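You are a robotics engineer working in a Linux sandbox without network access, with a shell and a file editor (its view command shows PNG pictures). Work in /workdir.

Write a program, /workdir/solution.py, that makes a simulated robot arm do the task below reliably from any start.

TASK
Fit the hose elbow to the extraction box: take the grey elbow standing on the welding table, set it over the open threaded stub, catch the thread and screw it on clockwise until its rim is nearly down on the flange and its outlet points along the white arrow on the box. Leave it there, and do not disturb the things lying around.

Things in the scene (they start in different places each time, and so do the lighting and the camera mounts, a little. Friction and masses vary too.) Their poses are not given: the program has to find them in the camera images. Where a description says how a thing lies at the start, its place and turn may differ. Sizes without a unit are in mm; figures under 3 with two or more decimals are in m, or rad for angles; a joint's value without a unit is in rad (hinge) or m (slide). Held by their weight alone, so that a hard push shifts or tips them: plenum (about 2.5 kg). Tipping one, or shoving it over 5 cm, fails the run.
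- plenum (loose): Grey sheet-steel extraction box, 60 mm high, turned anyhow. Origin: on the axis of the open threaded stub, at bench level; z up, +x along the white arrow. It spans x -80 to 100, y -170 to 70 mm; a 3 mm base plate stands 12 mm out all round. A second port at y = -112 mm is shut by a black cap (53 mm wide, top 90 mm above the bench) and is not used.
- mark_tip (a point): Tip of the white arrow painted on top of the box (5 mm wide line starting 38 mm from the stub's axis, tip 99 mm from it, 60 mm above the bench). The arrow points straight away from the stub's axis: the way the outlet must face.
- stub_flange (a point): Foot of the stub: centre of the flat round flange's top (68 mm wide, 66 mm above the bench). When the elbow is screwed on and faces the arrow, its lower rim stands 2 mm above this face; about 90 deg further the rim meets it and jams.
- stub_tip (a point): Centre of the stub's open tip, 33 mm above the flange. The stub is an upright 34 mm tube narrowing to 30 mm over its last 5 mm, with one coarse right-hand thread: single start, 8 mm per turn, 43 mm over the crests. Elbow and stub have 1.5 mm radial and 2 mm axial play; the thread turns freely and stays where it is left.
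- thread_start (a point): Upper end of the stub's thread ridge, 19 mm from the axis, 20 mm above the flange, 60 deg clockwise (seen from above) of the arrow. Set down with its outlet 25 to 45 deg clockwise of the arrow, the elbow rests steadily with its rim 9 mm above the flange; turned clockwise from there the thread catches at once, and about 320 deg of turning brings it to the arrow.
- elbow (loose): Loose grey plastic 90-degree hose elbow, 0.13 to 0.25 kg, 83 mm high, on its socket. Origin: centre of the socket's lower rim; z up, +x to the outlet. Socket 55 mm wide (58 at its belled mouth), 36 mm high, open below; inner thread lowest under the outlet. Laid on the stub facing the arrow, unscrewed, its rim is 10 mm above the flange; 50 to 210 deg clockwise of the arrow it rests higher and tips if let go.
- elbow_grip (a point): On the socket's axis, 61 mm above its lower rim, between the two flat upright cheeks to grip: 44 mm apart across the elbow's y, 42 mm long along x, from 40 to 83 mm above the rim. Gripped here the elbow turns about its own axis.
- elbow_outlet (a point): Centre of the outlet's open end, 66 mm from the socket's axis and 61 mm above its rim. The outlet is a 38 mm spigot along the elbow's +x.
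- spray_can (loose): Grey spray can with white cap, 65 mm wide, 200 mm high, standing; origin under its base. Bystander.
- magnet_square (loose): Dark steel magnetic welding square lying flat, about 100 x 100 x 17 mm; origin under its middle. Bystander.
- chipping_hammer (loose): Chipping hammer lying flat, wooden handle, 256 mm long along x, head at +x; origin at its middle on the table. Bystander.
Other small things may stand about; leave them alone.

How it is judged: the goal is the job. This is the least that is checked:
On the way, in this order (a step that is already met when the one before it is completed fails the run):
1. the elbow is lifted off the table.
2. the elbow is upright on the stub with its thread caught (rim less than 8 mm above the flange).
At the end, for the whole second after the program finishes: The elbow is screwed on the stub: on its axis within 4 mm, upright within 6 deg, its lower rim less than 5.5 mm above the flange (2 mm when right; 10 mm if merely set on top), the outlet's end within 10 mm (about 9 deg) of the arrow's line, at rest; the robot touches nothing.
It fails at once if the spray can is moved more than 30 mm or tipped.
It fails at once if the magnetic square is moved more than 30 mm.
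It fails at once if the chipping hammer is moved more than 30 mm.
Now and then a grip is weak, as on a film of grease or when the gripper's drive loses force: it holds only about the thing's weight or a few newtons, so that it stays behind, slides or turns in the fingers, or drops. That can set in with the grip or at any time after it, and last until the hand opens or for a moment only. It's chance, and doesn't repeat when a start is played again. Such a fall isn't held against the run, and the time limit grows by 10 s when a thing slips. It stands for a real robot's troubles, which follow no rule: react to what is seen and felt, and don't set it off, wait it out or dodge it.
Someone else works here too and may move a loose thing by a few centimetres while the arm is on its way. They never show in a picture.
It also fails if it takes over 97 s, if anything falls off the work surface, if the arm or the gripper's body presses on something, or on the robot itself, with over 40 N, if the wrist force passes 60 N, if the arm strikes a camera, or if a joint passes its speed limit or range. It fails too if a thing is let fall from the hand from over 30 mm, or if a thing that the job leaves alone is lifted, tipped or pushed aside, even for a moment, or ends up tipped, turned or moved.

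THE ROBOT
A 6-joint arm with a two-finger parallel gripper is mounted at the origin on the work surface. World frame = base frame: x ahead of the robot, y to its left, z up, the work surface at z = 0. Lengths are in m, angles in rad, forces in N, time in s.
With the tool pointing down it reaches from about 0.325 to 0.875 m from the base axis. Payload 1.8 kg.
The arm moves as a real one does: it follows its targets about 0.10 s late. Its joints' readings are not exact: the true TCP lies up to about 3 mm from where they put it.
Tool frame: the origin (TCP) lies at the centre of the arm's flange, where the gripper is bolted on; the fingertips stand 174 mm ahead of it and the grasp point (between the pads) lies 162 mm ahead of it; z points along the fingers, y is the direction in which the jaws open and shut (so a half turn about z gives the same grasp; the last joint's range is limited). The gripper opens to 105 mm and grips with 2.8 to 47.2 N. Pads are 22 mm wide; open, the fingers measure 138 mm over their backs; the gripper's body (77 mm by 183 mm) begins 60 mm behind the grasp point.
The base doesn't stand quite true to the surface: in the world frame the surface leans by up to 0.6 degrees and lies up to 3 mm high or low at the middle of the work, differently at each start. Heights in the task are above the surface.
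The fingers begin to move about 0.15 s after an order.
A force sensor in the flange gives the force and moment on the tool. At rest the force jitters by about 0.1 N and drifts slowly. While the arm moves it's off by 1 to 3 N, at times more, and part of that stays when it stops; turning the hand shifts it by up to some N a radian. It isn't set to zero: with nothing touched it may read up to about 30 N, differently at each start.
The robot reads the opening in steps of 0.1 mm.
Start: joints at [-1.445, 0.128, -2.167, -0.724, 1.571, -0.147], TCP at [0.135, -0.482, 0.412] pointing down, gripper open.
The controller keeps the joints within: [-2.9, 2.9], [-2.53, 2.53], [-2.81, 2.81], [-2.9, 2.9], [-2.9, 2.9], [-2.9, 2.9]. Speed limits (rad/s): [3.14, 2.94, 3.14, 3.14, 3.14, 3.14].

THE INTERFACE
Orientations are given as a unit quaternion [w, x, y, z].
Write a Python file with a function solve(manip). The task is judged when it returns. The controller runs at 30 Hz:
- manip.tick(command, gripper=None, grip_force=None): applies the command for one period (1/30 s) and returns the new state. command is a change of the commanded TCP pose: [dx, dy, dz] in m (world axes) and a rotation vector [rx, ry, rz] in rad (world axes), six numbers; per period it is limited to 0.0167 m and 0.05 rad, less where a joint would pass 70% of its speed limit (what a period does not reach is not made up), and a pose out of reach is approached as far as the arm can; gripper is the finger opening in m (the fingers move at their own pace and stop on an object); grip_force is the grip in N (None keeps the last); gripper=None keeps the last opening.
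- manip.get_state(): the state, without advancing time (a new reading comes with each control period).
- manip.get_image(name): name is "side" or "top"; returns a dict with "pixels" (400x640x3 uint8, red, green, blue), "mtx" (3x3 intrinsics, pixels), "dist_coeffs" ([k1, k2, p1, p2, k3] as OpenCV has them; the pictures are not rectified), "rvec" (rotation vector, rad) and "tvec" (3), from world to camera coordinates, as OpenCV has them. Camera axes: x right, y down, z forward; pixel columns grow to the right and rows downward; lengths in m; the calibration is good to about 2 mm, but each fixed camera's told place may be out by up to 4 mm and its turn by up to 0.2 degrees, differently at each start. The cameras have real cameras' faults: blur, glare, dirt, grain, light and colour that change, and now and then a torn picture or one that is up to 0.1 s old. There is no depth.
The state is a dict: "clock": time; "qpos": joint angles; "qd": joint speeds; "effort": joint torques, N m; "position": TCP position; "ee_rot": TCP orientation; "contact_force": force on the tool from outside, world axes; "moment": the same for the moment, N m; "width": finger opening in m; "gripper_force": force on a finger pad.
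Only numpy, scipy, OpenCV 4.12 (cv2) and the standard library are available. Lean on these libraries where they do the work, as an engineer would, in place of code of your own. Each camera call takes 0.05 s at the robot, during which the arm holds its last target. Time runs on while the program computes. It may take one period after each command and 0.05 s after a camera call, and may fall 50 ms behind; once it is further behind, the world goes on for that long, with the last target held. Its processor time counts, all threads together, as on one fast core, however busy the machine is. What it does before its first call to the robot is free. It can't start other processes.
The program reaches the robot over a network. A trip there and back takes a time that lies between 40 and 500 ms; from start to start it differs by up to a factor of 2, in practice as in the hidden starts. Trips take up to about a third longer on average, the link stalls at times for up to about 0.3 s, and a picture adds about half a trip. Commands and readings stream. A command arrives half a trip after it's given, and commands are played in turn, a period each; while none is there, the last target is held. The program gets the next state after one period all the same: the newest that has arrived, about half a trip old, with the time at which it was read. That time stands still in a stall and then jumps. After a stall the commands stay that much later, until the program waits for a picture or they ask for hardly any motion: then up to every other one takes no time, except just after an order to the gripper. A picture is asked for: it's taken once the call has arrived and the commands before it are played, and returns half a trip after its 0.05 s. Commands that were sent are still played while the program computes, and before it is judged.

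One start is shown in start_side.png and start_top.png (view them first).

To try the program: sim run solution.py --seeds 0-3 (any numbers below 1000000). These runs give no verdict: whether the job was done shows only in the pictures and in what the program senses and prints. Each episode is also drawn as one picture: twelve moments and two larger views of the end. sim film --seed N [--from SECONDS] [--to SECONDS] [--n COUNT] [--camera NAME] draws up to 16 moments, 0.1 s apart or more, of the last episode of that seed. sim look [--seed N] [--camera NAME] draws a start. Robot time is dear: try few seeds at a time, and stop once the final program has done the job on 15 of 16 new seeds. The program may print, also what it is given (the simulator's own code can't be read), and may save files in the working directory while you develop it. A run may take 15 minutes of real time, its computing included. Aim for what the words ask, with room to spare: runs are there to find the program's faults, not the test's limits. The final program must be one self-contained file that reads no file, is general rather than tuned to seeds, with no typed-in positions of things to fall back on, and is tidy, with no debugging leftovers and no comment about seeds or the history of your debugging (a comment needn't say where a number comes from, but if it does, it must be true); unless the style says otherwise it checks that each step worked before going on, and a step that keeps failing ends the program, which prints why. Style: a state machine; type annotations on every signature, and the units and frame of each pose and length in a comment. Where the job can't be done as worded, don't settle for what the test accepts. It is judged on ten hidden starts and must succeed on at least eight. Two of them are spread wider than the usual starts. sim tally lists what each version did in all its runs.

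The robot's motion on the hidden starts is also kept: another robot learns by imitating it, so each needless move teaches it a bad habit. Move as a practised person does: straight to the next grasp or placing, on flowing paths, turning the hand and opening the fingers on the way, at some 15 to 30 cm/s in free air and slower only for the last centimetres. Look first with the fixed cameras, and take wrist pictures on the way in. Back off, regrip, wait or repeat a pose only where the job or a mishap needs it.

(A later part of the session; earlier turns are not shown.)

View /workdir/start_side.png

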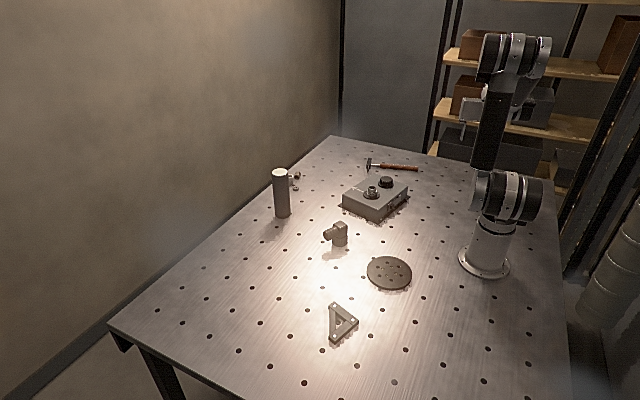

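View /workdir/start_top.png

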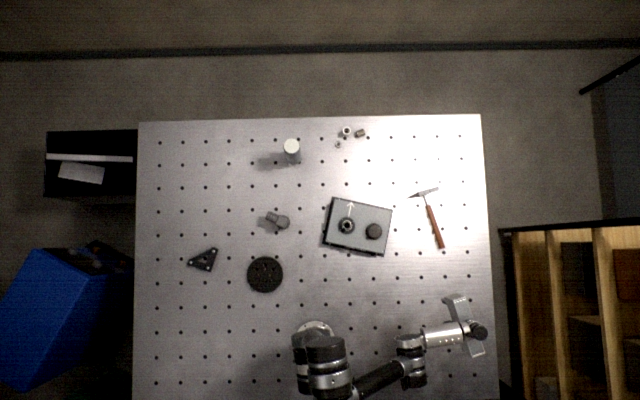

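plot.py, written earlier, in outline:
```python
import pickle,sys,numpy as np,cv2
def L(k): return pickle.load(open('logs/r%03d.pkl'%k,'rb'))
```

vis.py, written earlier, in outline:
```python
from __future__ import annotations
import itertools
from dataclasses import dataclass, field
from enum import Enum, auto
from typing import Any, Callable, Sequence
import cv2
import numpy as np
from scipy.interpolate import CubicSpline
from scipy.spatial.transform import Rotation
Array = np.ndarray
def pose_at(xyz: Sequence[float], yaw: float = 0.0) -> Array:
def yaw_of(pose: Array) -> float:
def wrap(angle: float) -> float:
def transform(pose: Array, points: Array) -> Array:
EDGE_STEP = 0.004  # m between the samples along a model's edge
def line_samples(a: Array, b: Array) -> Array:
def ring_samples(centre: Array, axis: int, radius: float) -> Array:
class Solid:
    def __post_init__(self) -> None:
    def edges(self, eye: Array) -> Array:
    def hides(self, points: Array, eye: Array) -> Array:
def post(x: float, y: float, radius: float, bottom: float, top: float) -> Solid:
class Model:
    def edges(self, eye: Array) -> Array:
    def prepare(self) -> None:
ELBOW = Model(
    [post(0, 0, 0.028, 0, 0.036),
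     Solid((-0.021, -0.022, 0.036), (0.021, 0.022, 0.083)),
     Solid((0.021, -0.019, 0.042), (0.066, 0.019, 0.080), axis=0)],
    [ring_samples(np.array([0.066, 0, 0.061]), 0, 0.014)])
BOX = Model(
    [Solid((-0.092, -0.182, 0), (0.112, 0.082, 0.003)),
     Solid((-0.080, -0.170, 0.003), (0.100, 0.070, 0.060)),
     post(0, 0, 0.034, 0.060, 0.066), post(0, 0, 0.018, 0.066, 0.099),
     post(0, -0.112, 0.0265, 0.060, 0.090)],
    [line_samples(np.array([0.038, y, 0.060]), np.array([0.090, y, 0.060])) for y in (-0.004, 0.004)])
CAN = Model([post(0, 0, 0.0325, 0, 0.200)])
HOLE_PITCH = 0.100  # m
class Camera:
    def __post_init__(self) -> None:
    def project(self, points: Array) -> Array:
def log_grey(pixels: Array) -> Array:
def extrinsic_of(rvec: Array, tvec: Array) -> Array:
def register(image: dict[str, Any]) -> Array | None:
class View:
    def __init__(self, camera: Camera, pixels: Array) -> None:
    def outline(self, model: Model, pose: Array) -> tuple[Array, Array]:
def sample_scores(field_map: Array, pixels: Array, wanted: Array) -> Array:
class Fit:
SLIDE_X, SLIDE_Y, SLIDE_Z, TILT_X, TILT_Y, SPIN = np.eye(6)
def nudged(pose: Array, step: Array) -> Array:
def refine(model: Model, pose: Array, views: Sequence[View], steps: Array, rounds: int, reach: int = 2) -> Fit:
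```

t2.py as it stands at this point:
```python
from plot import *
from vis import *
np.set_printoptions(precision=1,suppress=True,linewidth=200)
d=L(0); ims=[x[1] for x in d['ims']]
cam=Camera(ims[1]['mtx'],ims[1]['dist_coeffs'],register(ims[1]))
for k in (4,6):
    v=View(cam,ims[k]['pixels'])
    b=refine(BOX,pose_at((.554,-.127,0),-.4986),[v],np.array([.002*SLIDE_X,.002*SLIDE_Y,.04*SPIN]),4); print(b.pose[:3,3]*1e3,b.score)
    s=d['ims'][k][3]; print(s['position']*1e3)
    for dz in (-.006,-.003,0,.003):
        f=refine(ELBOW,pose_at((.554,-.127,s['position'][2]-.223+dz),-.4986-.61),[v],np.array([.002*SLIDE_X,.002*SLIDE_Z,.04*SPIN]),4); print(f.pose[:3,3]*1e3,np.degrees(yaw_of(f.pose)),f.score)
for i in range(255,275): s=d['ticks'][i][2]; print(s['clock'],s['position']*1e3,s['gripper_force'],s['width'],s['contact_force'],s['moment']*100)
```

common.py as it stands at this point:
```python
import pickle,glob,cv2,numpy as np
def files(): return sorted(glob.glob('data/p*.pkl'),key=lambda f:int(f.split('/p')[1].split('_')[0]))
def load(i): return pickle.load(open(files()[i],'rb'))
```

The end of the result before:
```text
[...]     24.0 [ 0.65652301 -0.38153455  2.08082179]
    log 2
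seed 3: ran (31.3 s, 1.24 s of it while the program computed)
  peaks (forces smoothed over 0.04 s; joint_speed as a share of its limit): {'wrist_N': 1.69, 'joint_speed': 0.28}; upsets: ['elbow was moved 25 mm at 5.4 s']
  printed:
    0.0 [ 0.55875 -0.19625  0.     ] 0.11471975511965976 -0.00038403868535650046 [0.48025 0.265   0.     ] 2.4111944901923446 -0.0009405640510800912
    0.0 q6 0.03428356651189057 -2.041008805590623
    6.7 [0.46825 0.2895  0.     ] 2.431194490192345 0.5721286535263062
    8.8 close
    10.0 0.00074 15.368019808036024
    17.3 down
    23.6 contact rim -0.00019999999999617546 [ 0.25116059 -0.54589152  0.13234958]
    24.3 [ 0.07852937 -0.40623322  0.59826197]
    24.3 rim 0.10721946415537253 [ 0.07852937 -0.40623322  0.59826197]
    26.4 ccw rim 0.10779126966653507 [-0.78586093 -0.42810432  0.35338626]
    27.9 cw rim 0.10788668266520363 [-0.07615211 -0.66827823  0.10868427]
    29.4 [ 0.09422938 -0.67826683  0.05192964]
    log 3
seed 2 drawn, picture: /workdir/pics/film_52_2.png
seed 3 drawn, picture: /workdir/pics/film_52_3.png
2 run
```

```bash
cd /workdir; python3 - <<'E'
from plot import *
np.set_printoptions(precision=3,suppress=True,linewidth=200)
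for k,t,e in ((2,6.0,(.484,.368,.061)),(3,5.4,(.480,.265,.061))):
    s=min((x[2] for x in L(k)['ticks']),key=lambda s:abs(s['clock']-t)); d=s['position']-[0,0,.162]-e; print(d,np.linalg.norm(d))
E
python3 plot.py 1 17.9 29
```

View /workdir/a.png

View /workdir/pics/film_52_3.png

```text
[ 0.003 -0.14   0.086] 0.1640996454044418
[ 0.015 -0.241  0.126] 0.27259349603243904
```

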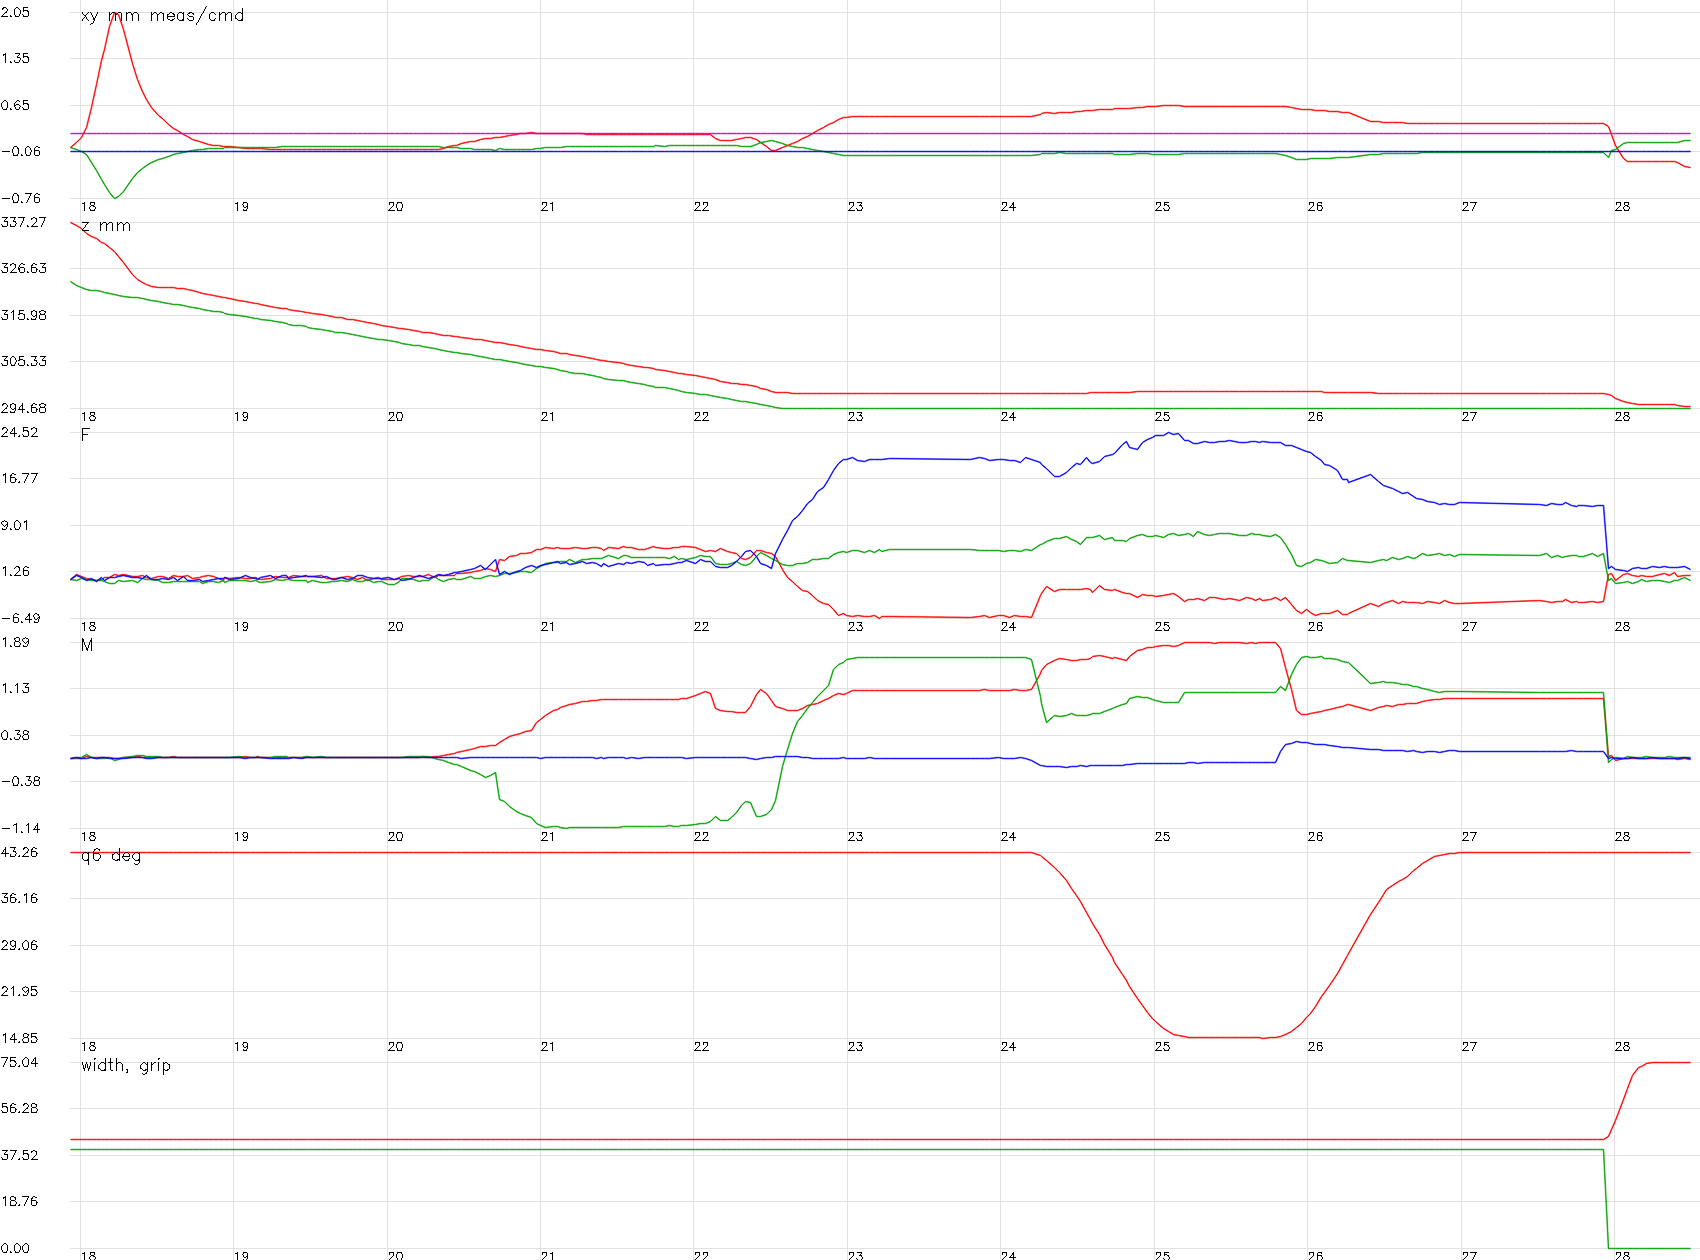

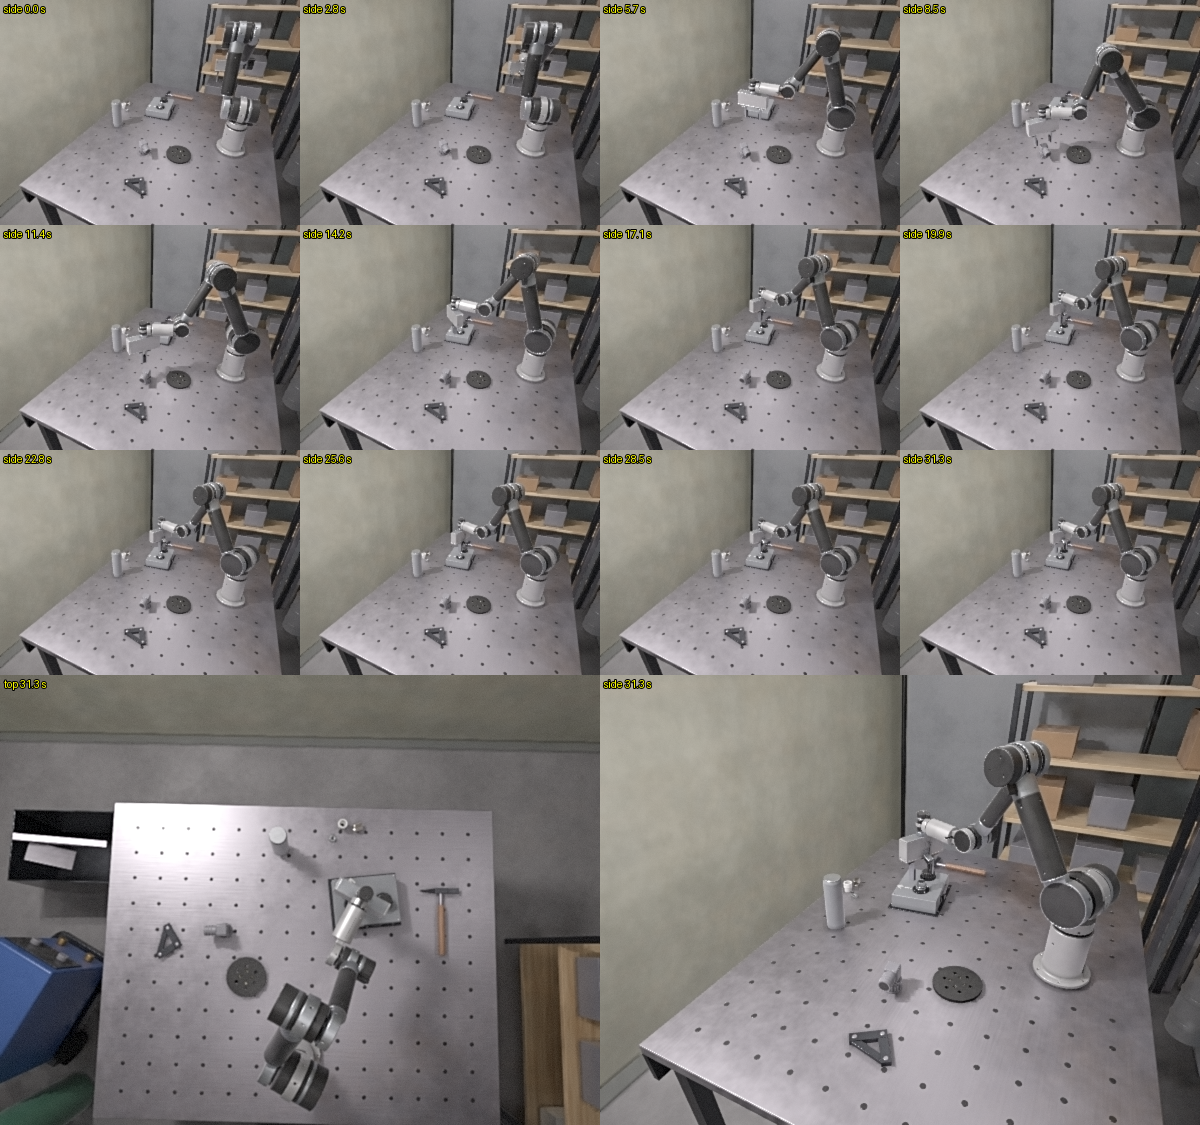

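```bash
cd /workdir; python3 - <<'E'
from plot import *
np.set_printoptions(precision=2,suppress=True,linewidth=200)
d=L(0);T=d['ticks']; cmd=np.cumsum([x[0] for x in T],0)[:,:3]+T[0][2]['position']
q1=lambda p:np.arctan2(p[1],p[0])-np.arcsin(.0733/np.hypot(p[0],p[1]))
for i in range(len(T)):
    s=T[i][2]
    if (s['clock']>29 or 11.9<s['clock']<13 or 15.8<s['clock']<18) and i%4==0: print('%.2f'%s['clock'],'cmd %.2f meas %.2f tau %.2f'%((q1(cmd[i-12])+.3546)*1e3,(s['qpos'][0]+.3546)*1e3,s['effort'][0]))
from scipy.spatial.transform import Rotation as R
for k,t0,t1,t2 in ((2,17,17.6,19),(0,19,19.8,23.3),(1,19.5,20.3,23.3)):
    T=[x[2] for x in L(k)['ticks']]; a=[s for s in T if t0<s['clock']<t0+.5]
    F0=np.mean([s['contact_force'] for s in a],0);M0=np.mean([s['moment'] for s in a],0)
    print(k)
    for s in [s for s in T if t1<s['clock']<t2][::4]:
        F=s['contact_force']-F0;M=s['moment']-M0; h=-(s['position'][2]-.098)
        tip=s['position']+R.from_quat(s['ee_rot'],scalar_first=True).apply([0,0,.223])
        print('%.2f'%s['clock'],tip*1e3,F,'Fm',np.array([M[1]/h,-M[0]/h]),'r',np.array([h*F[0]-M[1],M[0]+h*F[1]])/max(F[2],3)*1e3)
E
```

```text
11.99 cmd 480.28 meas 480.50 tau 2.37
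12.12 cmd 480.28 meas 480.50 tau 1.39
12.27 cmd 478.70 meas 480.50 tau -6.14
12.40 cmd 474.09 meas 479.45 tau -13.92
12.50 cmd 466.66 meas 474.45 tau -12.83
12.65 cmd 456.64 meas 463.94 tau -13.01
12.80 cmd 444.22 meas 450.42 tau -13.16
12.93 cmd 429.65 meas 436.07 tau -13.28
12.96 cmd 413.15 meas 433.16 tau -13.31
15.87 cmd 15.15 meas 27.40 tau -11.76
16.00 cmd 8.26 meas 18.89 tau -11.58
16.12 cmd 3.37 meas 12.63 tau -11.39
16.27 cmd 0.57 meas 7.64 tau -11.88
16.38 cmd -0.07 meas 4.35 tau -11.30
17.50 cmd -0.07 meas -0.04 tau -11.45
17.63 cmd -0.07 meas -0.03 tau -11.45
17.77 cmd -0.07 meas -0.03 tau -11.46
17.88 cmd -0.07 meas -0.03 tau -11.45
29.09 cmd -2.24 meas -1.44 tau -12.38
29.23 cmd -2.02 meas -1.45 tau -11.00
29.37 cmd -1.26 meas -1.45 tau -9.31
29.47 cmd -0.45 meas -1.45 tau -8.31
29.63 cmd -0.07 meas -1.44 tau -8.09
29.77 cmd -0.07 meas -1.45 tau -8.14
29.90 cmd -0.07 meas -1.44 tau -8.14
30.03 cmd -0.07 meas -1.45 tau -7.43
30.17 cmd 0.59 meas -1.44 tau -5.98
30.29 cmd 1.26 meas -1.44 tau -4.71
30.42 cmd 1.92 meas -1.45 tau -3.43
30.57 cmd 2.59 meas -1.44 tau -1.92
30.70 cmd 3.26 meas -1.44 tau -0.57
30.83 cmd 3.92 meas -1.44 tau 0.78
30.96 cmd 4.59 meas -1.44 tau 2.06
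31.09 cmd 5.26 meas -1.44 tau 3.41
31.23 cmd 5.93 meas -1.44 tau 4.84
31.36 cmd 6.60 meas -1.44 tau 6.11
31.49 cmd 7.26 meas -1.44 tau 7.46
31.63 cmd 7.93 meas -1.44 tau 8.90
31.74 cmd 8.43 meas -1.44 tau 9.18
31.89 cmd 8.43 meas -1.44 tau 9.10
32.03 cmd 8.43 meas -1.43 tau 9.08
32.16 cmd 8.32 meas -1.44 tau 8.34
32.29 cmd 6.22 meas -1.43 tau 2.98
32.43 cmd 2.92 meas -1.44 tau -4.37
32.56 cmd 0.34 meas -1.45 tau -8.35
32.68 cmd -0.07 meas -1.45 tau -8.31
32.83 cmd -0.07 meas -1.45 tau -8.15
32.95 cmd -0.07 meas -1.45 tau -8.14
33.10 cmd -0.41 meas -1.45 tau -9.79
33.23 cmd -1.07 meas -1.45 tau -11.07
33.37 cmd -1.74 meas -1.46 tau -12.42
33.49 cmd -2.40 meas -1.46 tau -13.69
33.63 cmd -3.07 meas -1.46 tau -15.11
33.77 cmd -3.73 meas -2.24 tau -13.74
33.90 cmd -4.39 meas -2.72 tau -14.71
34.03 cmd -5.06 meas -3.10 tau -15.10
34.16 cmd -5.72 meas -3.44 tau -15.60
34.30 cmd -6.38 meas -3.76 tau -15.92
34.43 cmd -6.38 meas -3.78 tau -15.97
34.56 cmd -6.38 meas -3.78 tau -15.95
34.68 cmd -6.38 meas -3.78 tau -15.53
34.83 cmd -5.28 meas -3.78 tau -11.10
34.97 cmd -2.92 meas -3.78 tau -5.98
35.10 cmd -0.73 meas -3.78 tau -2.98
2
17.63 [455.13 -65.48  99.  ] [ 0.09 -0.59  0.11] Fm [0.01 0.02] r [-6.37 45.66]
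17.77 [455.27 -65.52  98.96] [ 0.43 -0.26  0.12] Fm [0.03 0.03] r [-30.12  21.65]
17.90 [455.19 -65.5   98.34] [-0.22 -0.27  1.23] Fm [ 0.02 -0.08] r [17.74 14.58]
18.02 [455.68 -65.72  97.98] [-1.82 -1.29  7.08] Fm [-2.36 -0.7 ] r [-16.81  18.55]
18.16 [456.25 -65.93  97.72] [-2.66 -1.67 11.81] Fm [-3.97 -1.12] r [-24.57  10.37]
18.28 [456.8  -66.13  97.54] [-4.55 -1.6  15.8 ] Fm [-5.62 -1.4 ] r [-15.01   2.79]
18.42 [457.37 -66.44  97.36] [-6.19 -2.11 19.33] Fm [-7.17 -1.35] r [-11.28   8.8 ]
18.56 [457.72 -66.75  97.2 ] [-7.28 -2.05 22.23] Fm [-8.69 -1.58] r [-14.13   4.73]
18.69 [457.74 -66.75  97.21] [-7.36 -1.98 22.12] Fm [-8.66 -1.5 ] r [-13.07   4.87]
0
19.83 [ 554.15 -127.26   94.36] [ 0.1  -0.55  0.65] Fm [ 0.19 -0.41] r [ 6.74 10.1 ]
19.96 [ 554.32 -127.34   93.77] [ 0.16 -1.13  0.79] Fm [ 0.36 -0.98] r [13.91 11.02]
20.08 [ 554.48 -127.43   93.19] [ 0.41 -1.54  1.63] Fm [ 0.52 -1.62] r [ 7.78 -5.82]
20.23 [ 554.49 -127.49   92.38] [ 1.63 -3.06  0.65] Fm [ 1.64 -3.13] r [ 0.4  -5.14]
20.36 [ 554.47 -127.53   91.5 ] [ 1.91 -3.82  1.07] Fm [ 1.88 -4.39] r [ -2.52 -41.15]
20.48 [ 554.53 -127.55   90.85] [ 1.9  -4.26  1.98] Fm [ 2.36 -4.54] r [ 32.48 -20.06]
20.63 [ 554.69 -127.55   90.09] [ 3.06 -3.42  2.59] Fm [ 3.58 -3.75] r [ 37.06 -23.64]
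20.76 [ 554.77 -127.51   89.41] [ 4.89 -2.92  1.57] Fm [ 5.73 -3.03] r [59.66 -8.13]
20.89 [ 554.5  -127.34   88.3 ] [ 4.97 -1.44  2.33] Fm [ 5.6  -1.21] r [44.96 16.5 ]
21.02 [ 554.43 -127.29   87.39] [ 5.47 -1.09  2.51] Fm [ 5.84 -0.7 ] r [26.17 27.96]
21.16 [ 554.42 -127.28   86.58] [ 5.56 -0.8   2.08] Fm [ 5.86 -0.62] r [20.6 12.8]
21.29 [ 554.4  -127.27   85.77] [ 5.33 -0.72  2.25] Fm [ 5.83 -0.55] r [35.2  12.07]
21.41 [ 554.4  -127.27   85.07] [ 5.   -0.5   2.04] Fm [ 5.83 -0.57] r [58.5  -4.95]
21.55 [ 554.39 -127.27   84.21] [ 5.52 -0.63  1.87] Fm [ 5.84 -0.56] r [21.95  4.41]
21.69 [ 554.39 -127.27   83.36] [ 5.4  -0.25  1.89] Fm [ 5.9  -0.59] r [ 35.31 -23.43]
21.83 [ 554.38 -127.26   82.5 ] [ 5.06 -0.8   1.97] Fm [ 5.87 -0.54] r [55.59 17.82]
21.94 [ 554.38 -127.26   81.85] [ 5.32 -0.73  1.97] Fm [ 5.87 -0.6 ] r [37.59  9.28]
22.10 [ 554.39 -127.27   80.91] [ 5.09 -0.69  2.28] Fm [ 5.87 -0.59] r [53.06  6.5 ]
22.24 [ 554.45 -127.29   80.13] [ 5.14 -0.69  2.62] Fm [ 6.   -0.64] r [58.98  3.38]
22.36 [ 554.43 -127.28   79.4 ] [ 5.43 -0.54  2.03] Fm [ 6.46 -0.83] r [ 70.14 -19.8 ]
22.50 [ 554.6  -127.37   78.85] [0.75 0.99 9.33] Fm [0.98 0.44] r [  5.05 -11.98]
22.63 [ 554.85 -127.51   78.71] [-3.18  1.18 14.6 ] Fm [-3.28  0.67] r [-1.34 -7.07]
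22.77 [ 555.33 -127.74   78.58] [-4.5   1.1  17.74] Fm [-4.82 -0.2 ] r [ -3.71 -14.97]
22.90 [ 555.8  -127.92   78.46] [-3.67  0.77 18.67] Fm [-3.64 -0.82] r [  0.35 -17.34]
23.02 [ 555.88 -127.96   78.46] [-3.59  0.49 18.1 ] Fm [-3.3  -0.96] r [  3.29 -16.25]
23.17 [ 555.88 -127.96   78.46] [-3.43  0.12 18.32] Fm [-3.33 -0.99] r [  1.09 -12.32]
1
20.31 [ 554.04 -127.2    88.64] [0.11 0.73 0.23] Fm [0.05 0.04] r [ -4.06 -49.02]
20.44 [ 554.22 -127.24   88.01] [0.36 0.47 0.95] Fm [0.52 0.32] r [ 11.31 -10.89]
20.57 [ 554.41 -127.29   87.45] [1.08 0.38 1.55] Fm [1.1  0.65] r [ 1.32 19.28]
20.71 [ 554.58 -127.35   86.78] [1.05 0.76 3.04] Fm [1.16 0.88] r [7.7  8.21]
20.84 [ 554.66 -127.29   85.95] [3.66 1.38 1.1 ] Fm [4.15 1.76] r [34.29 26.78]
20.98 [ 554.7  -127.25   85.17] [4.76 2.13 1.67] Fm [5.13 2.69] r [25.8  39.75]
21.11 [ 554.73 -127.21   84.41] [5.04 3.14 2.71] Fm [5.37 3.72] r [22.77 40.33]
21.23 [ 554.73 -127.19   83.72] [5.15 3.15 2.33] Fm [5.47 4.21] r [22.55 74.25]
21.37 [ 554.72 -127.18   82.86] [5.08 3.79 2.37] Fm [5.48 4.49] r [28.   48.23]
21.51 [ 554.71 -127.17   82.01] [4.96 3.72 2.42] Fm [5.49 4.56] r [36.65 57.61]
21.64 [ 554.7  -127.17   81.2 ] [4.7  3.93 2.68] Fm [5.46 4.6 ] r [52.32 46.24]
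21.75 [ 554.7  -127.17   80.55] [5.14 3.97 2.11] Fm [5.46 4.6 ] r [21.61 43.41]
21.90 [ 554.69 -127.16   79.64] [5.15 3.55 2.48] Fm [5.47 4.63] r [22.02 74.24]
22.04 [ 554.73 -127.16   78.83] [4.72 4.23 3.11] Fm [5.32 5.14] r [39.26 59.18]
22.18 [ 554.46 -127.13   77.81] [4.85 2.72 1.66] Fm [5.04 3.73] r [12.98 68.48]
22.31 [ 554.55 -127.19   77.07] [3.32 2.7  3.48] Fm [3.88 3.63] r [32.35 53.99]
22.43 [ 554.41 -127.03   76.24] [4.65 4.82 2.46] Fm [4.81 5.49] r [11.18 44.85]
22.57 [ 554.21 -127.09   75.21] [1.33 2.83 6.38] Fm [0.77 3.96] r [-17.79  35.44]
22.71 [ 554.62 -127.3    75.05] [-2.08  3.01 11.24] Fm [-3.45  4.  ] r [-24.43  17.56]
22.84 [ 555.21 -127.52   75.  ] [-4.19  3.85 15.02] Fm [-5.41  4.59] r [-16.25   9.86]
22.98 [ 555.73 -127.72   74.92] [-5.91  4.93 19.76] Fm [-7.77  5.13] r [-18.85   2.09]
23.11 [ 555.81 -127.74   74.9 ] [-6.41  4.78 19.45] Fm [-8.15  5.45] r [-17.83   6.91]
23.23 [ 555.81 -127.74   74.9 ] [-6.45  5.03 19.73] Fm [-8.11  5.43] r [-16.87   4.11]
```

```bash
cd /workdir; cat > t2.py <<'E'
from plot import *
from vis import *
np.set_printoptions(precision=1,suppress=True,linewidth=200)
T=[]
for r in (0,1,2):
  d=L(r); print('run',r,[(round(x[2]['clock'],2),round(x[2]['gripper_force'])) for x in d['ticks'] if 1<x[2]['gripper_force']<37])
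  if r==2: break
  ims=[x[1] for x in d['ims']]
  cam=Camera(ims[1]['mtx'],ims[1]['dist_coeffs'],register(ims[1]))
  for k in range(4,len(ims)):
    s=d['ims'][k][3]
    if d['ims'][k][0]=='top' or s['position'][1]>0: continue
    v=View(cam,ims[k]['pixels'])
    b=refine(BOX,pose_at((.554,-.127,0),-.4986),[v],np.array([.002*SLIDE_X,.002*SLIDE_Y,.04*SPIN]),4)
    f=refine(ELBOW,pose_at((.554,-.127,s['position'][2]-.223),-.4986-.61),[v],np.array([.002*SLIDE_X,.002*SLIDE_Z]),4,3); print(s['position']*1e3,b.pose[:3,3]*1e3,f.pose[:3,3]*1e3,f.score)
    p=cv2.remap(ims[k]['pixels'],*cam.maps,cv2.INTER_CUBIC)[:,:,::-1]; c=cam.project(np.array([.554,-.127,.12])).astype(int)
    T.append(cv2.resize(cv2.convertScaleAbs(p[c[1]-30:c[1]+30,c[0]-25:c[0]+25],alpha=1.6),None,fx=8,fy=8,interpolation=cv2.INTER_CUBIC))
cv2.imwrite('b.png',np.vstack([np.hstack(T[:3]),np.hstack(T[3:6])]))
E
python3 t2.py
```

View /workdir/b.png

```text
run 0 [(10.69, 30), (10.73, 12), (10.77, 10)]
[ 554.  -127.2  337.6] [ 554.8 -127.     0. ] [ 546.5 -127.   122.1] 0.4255599081516266
[ 552.5 -128.7  301.5] [ 552.5 -126.5    0. ] [ 554.5 -127.    79.3] 0.42161235213279724
run 1 []
[ 554.  -127.1  337.5] [ 554.8 -127.     0. ] [ 555.5 -127.   118.8] 0.38998353481292725
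[ 554.5 -127.3  297.9] [ 553.8 -127.2    0. ] [ 556.3 -127.    78.4] 0.4203863739967346
[ 554.4 -127.3  298. ] [ 553.8 -127.2    0. ] [ 556.8 -127.    78.2] 0.42119571566581726
[ 553.7 -127.1  294.7] [ 553.8 -127.8    0. ] [ 556.2 -127.    78.4] 0.34163278341293335
run 2 []
```

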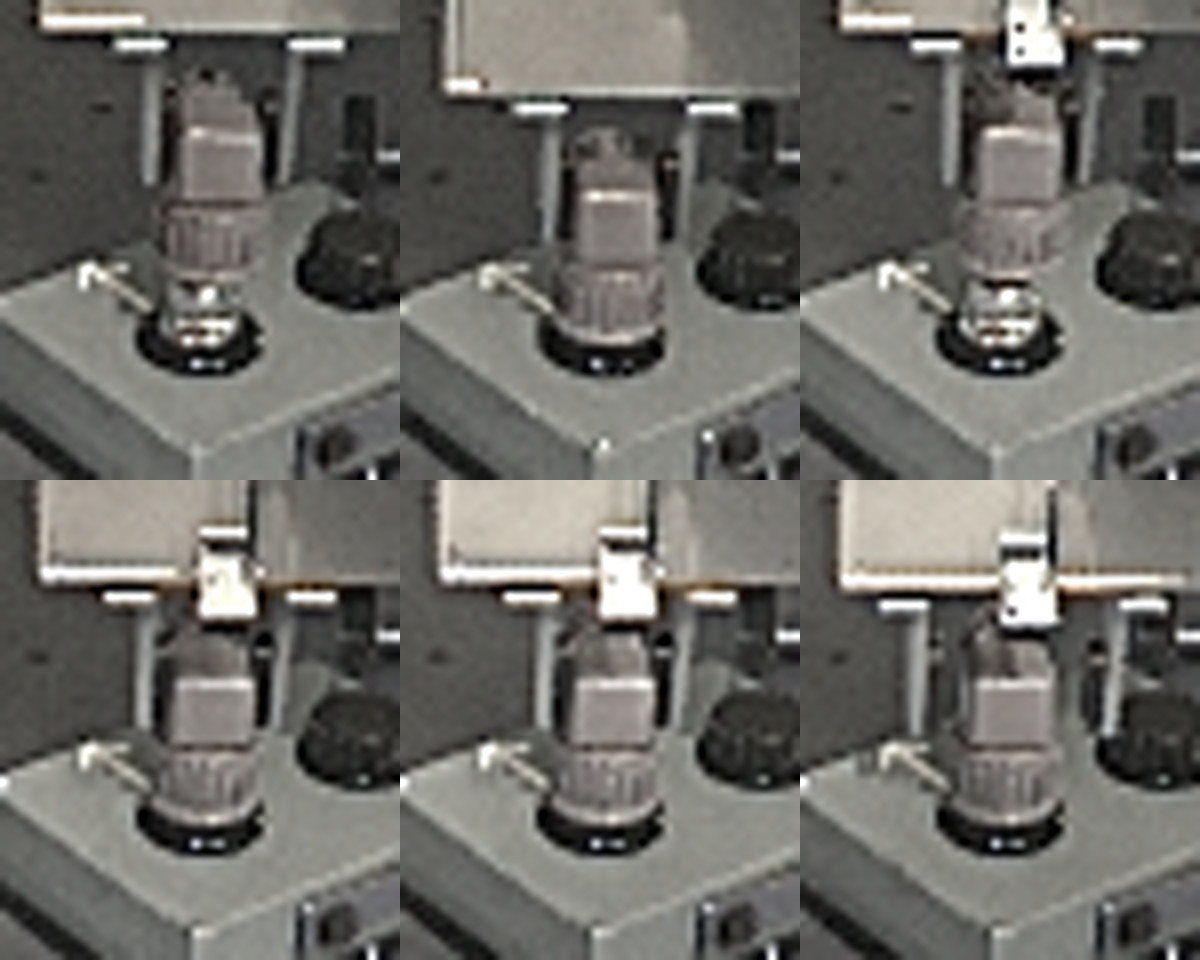

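```bash
cd /workdir; cat > prep.py <<'E'
from common import *
from vis import *
import vis
from multiprocessing import Pool
def views(i):
    d=load(i); ims=[d['ims'][k][1] for k in (0,1)]
    V=[]
    for im in ims:
        e=register(im)
        if e is None: print(i,'noreg'); e=extrinsic_of(im['rvec'],im['tvec'])
        V.append(View(Camera(im['mtx'],im['dist_coeffs'],e),im['pixels']))
    return V,ims
st=np.array([0.002 * SLIDE_X, 0.002 * SLIDE_Y, 0.04 * SPIN])
def one(i):
    V,ims=views(i); lo,hi=np.array([.2,-.6]),np.array([.88,.6])
    b=refine(BOX,search(BOX,V,lo,hi,np.arange(60)*2*np.pi/60)[0].pose,V,st,4)
    c=search(CAN,V,lo,hi,[0.])[0]
    F=search(ELBOW,V,lo,hi,np.arange(24)*2*np.pi/24,keep=60)
    def ok(p):
        q=transform(np.linalg.inv(b.pose),p[:3,3]); return not(-.11<q[0]<.13 and -.2<q[1]<.1) and np.linalg.norm(p[:2,3]-c.pose[:2,3])>.06
    F=[f for f in F if ok(f.pose)]; e=refine(ELBOW,F[0].pose,V,st,4)
    return b,c,e,F
def crop(view,pix,model,pose,r,dots=True,S=160):
    p=cv2.remap(pix,*view.camera.maps,cv2.INTER_CUBIC)[:,:,::-1]
    px=view.camera.project(view.outline(model,pose)[0]); c=px.mean(0).round().astype(int); s=S/(2*r)
    o=cv2.warpAffine(p,np.array([[s,0,S/2-s*c[0]],[0,s,S/2-s*c[1]]]),(S,S),flags=cv2.INTER_CUBIC)
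    o=cv2.normalize(o,None,0,255,cv2.NORM_MINMAX)
    if dots:
        for q in ((px-c)*s+S/2).round().astype(int).clip(0,S-1): o[q[1],q[0]]=(0,0,255)
    return o
if __name__=='__main__':
    R=Pool(4).map(one,range(len(files()))); pickle.dump(R,open('fits.pkl','wb'))
    T=[]
    for i,(b,c,e,F) in enumerate(R):
        V,ims=views(i); o=[f.score for f in F if np.linalg.norm(f.pose[:2,3]-e.pose[:2,3])>.008 or abs(wrap(yaw_of(f.pose)-yaw_of(e.pose)))>.25]
        print(i,'box',b.pose[:2,3].round(3),round(np.degrees(yaw_of(b.pose))),'%.2f'%b.score,'can',c.pose[:2,3].round(3),'%.2f'%c.score,'elb',e.pose[:2,3].round(3),round(np.degrees(yaw_of(e.pose))),'%.2f %.2f'%(e.score,max(o+[0])), 'd %.3f %.3f'%(np.linalg.norm(c.pose[:2,3]-b.pose[:2,3]),np.linalg.norm(c.pose[:2,3]-e.pose[:2,3])))
        T.append(np.hstack([crop(V[k],ims[k]['pixels'],ELBOW,e.pose,22) for k in (0,1)]))
    cv2.imwrite('a.png',np.vstack([np.hstack(T[i:i+6]) for i in range(0,48,6)]))
E
OMP_NUM_THREADS=1 python3 prep.py
```

View /workdir/a.png

```text
0 box [ 0.607 -0.125] -39 0.89 can [0.762 0.134] 0.77 elb [0.547 0.424] -139 0.36 0.29 d 0.301 0.361
1 box [0.58  0.002] 36 0.78 can [0.753 0.067] 0.71 elb [0.529 0.187] -141 0.48 0.33 d 0.185 0.255
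2 box [ 0.455 -0.065] -33 0.88 can [0.752 0.141] 0.69 elb [0.484 0.368] -79 0.43 0.34 d 0.361 0.351
3 box [ 0.559 -0.196] 7 0.88 can [0.78  0.088] 0.71 elb [0.48  0.265] 138 0.50 0.31 d 0.360 0.348
4 box [ 0.557 -0.194] -34 0.85 can [0.781 0.125] 0.70 elb [0.535 0.191] 108 0.36 0.29 d 0.390 0.255
5 box [ 0.465 -0.036] -17 0.87 can [0.727 0.176] 0.78 elb [0.39  0.282] 69 0.48 0.27 d 0.337 0.353
6 box [ 0.573 -0.196] -11 0.84 can [0.798 0.086] 0.65 elb [0.661 0.26 ] -172 0.45 0.27 d 0.360 0.222
7 box [ 0.567 -0.076] -22 0.89 can [0.728 0.1  ] 0.64 elb [0.499 0.384] 109 0.46 0.33 d 0.239 0.365
8 box [ 0.561 -0.074] 24 0.84 can [0.759 0.152] 0.83 elb [0.481 0.208] -72 0.36 0.33 d 0.300 0.283
9 box [ 0.514 -0.265] 22 0.81 can [0.732 0.132] 0.54 elb [0.584 0.305] 178 0.40 0.31 d 0.453 0.228
10 box [ 0.554 -0.127] -29 0.93 can [0.735 0.12 ] 0.72 elb [0.482 0.135] 93 0.51 0.33 d 0.306 0.254
11 box [ 0.459 -0.229] -39 0.40 can [0.746 0.089] 0.26 elb [0.488 0.205] 36 0.35 0.25 d 0.428 0.283
12 box [ 0.503 -0.135] -26 0.91 can [0.802 0.114] 0.95 elb [0.599 0.206] 68 0.60 0.38 d 0.389 0.223
13 box [0.61  0.033] -19 0.89 can [0.785 0.14 ] 0.61 elb [0.53  0.375] 110 0.57 0.41 d 0.205 0.347
14 box [ 0.503 -0.072] 29 0.82 can [0.732 0.1  ] 0.88 elb [0.476 0.135] -178 0.47 0.31 d 0.287 0.259
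15 box [ 0.59  -0.146] -37 0.87 can [0.732 0.14 ] 0.97 elb [0.592 0.267] -70 0.75 0.45 d 0.319 0.189
16 box [ 0.536 -0.097] -12 0.89 can [0.77  0.169] 0.68 elb [0.46  0.154] 153 0.48 0.30 d 0.354 0.310
17 box [ 0.55  -0.088] -11 0.93 can [0.774 0.116] 0.87 elb [0.578 0.219] -92 0.37 0.28 d 0.303 0.222
18 box [ 0.566 -0.088] -34 0.86 can [ 0.496 -0.169] 0.49 elb [0.478 0.21 ] 31 0.33 0.30 d 0.107 0.380
19 box [ 0.553 -0.164] -35 0.85 can [0.746 0.113] 0.79 elb [0.561 0.278] -9 0.51 0.35 d 0.338 0.248
20 box [ 0.479 -0.036] 2 0.85 can [0.769 0.135] 0.78 elb [0.547 0.206] 70 0.59 0.34 d 0.336 0.232
21 box [ 0.561 -0.187] -33 0.87 can [0.746 0.154] 0.51 elb [0.513 0.355] -23 0.46 0.31 d 0.388 0.308
22 box [ 0.608 -0.156] 12 0.88 can [0.738 0.096] 0.57 elb [0.495 0.38 ] 75 0.53 0.31 d 0.284 0.374
23 box [ 0.602 -0.023] -31 0.88 can [0.783 0.118] 0.98 elb [0.605 0.214] -12 0.56 0.39 d 0.229 0.202
24 box [ 0.433 -0.151] 1 0.80 can [0.738 0.117] 0.63 elb [0.402 0.274] 25 0.53 0.37 d 0.406 0.371
25 box [ 0.469 -0.224] -11 0.85 can [0.749 0.076] 0.93 elb [0.504 0.245] -104 0.59 0.37 d 0.410 0.298
26 box [ 0.575 -0.225] 17 0.90 can [0.748 0.074] 0.74 elb [0.486 0.285] -141 0.57 0.34 d 0.345 0.336
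27 box [ 0.535 -0.06 ] -14 0.89 can [0.743 0.096] 0.68 elb [0.592 0.152] 78 0.57 0.40 d 0.261 0.161
28 box [0.536 0.038] -37 0.85 can [0.745 0.109] 0.93 elb [0.366 0.27 ] 80 0.46 0.27 d 0.220 0.412
29 box [ 0.533 -0.193] -19 0.82 can [0.732 0.121] 0.63 elb [0.541 0.272] 28 0.51 0.38 d 0.372 0.244
30 box [ 0.46  -0.183] 7 0.89 can [0.745 0.125] 0.82 elb [0.458 0.347] 100 0.68 0.47 d 0.419 0.362
31 box [ 0.504 -0.145] -2 0.80 can [0.732 0.107] 0.60 elb [0.568 0.289] -21 0.42 0.28 d 0.340 0.245
32 box [ 0.474 -0.15 ] -14 0.93 can [0.728 0.159] 0.85 elb [0.475 0.215] -102 0.47 0.37 d 0.400 0.259
33 box [ 0.494 -0.109] -20 0.94 can [0.713 0.092] 0.69 elb [0.488 0.138] 113 0.52 0.36 d 0.297 0.230
34 box [ 0.587 -0.058] 12 0.89 can [0.769 0.139] 0.97 elb [0.464 0.359] -100 0.57 0.40 d 0.268 0.375
35 box [ 0.581 -0.221] 36 0.89 can [0.728 0.127] 0.78 elb [0.561 0.147] -101 0.34 0.32 d 0.377 0.168
36 box [ 0.438 -0.245] -7 0.84 can [0.714 0.135] 0.72 elb [0.475 0.215] 39 0.52 0.40 d 0.469 0.252
37 box [ 0.457 -0.164] 16 0.82 can [0.771 0.06 ] 0.94 elb [0.578 0.1  ] -149 0.35 0.33 d 0.386 0.197
38 box [ 0.595 -0.202] 11 0.89 can [0.787 0.151] 0.84 elb [0.475 0.19 ] 18 0.65 0.43 d 0.401 0.314
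39 box [ 0.576 -0.157] -16 0.84 can [0.805 0.133] 0.98 elb [0.538 0.198] -95 0.58 0.36 d 0.370 0.275
40 box [ 0.517 -0.073] -36 0.91 can [0.749 0.139] 0.70 elb [0.515 0.288] -79 0.47 0.36 d 0.314 0.277
41 box [ 0.561 -0.042] 27 0.91 can [0.783 0.121] 0.73 elb [0.682 0.166] 133 0.49 0.27 d 0.275 0.110
42 box [ 0.469 -0.222] 16 0.73 can [0.765 0.16 ] 0.92 elb [0.534 0.229] 27 0.52 0.41 d 0.483 0.241
43 box [ 0.578 -0.302] 27 0.82 can [0.78 0.12] 0.92 elb [0.448 0.168] -111 0.46 0.33 d 0.467 0.336
44 box [ 0.557 -0.098] 37 0.87 can [0.749 0.148] 0.60 elb [0.446 0.409] -99 0.50 0.30 d 0.312 0.400
45 box [ 0.475 -0.22 ] 25 0.84 can [0.769 0.135] 0.56 elb [0.566 0.27 ] -33 0.34 0.26 d 0.461 0.244
46 box [ 0.48  -0.247] 10 0.86 can [0.79  0.138] 0.80 elb [0.594 0.179] 42 0.42 0.40 d 0.494 0.200
47 box [0.557 0.002] -32 0.92 can [0.77  0.141] 0.61 elb [0.604 0.242] -16 0.49 0.41 d 0.254 0.194
```

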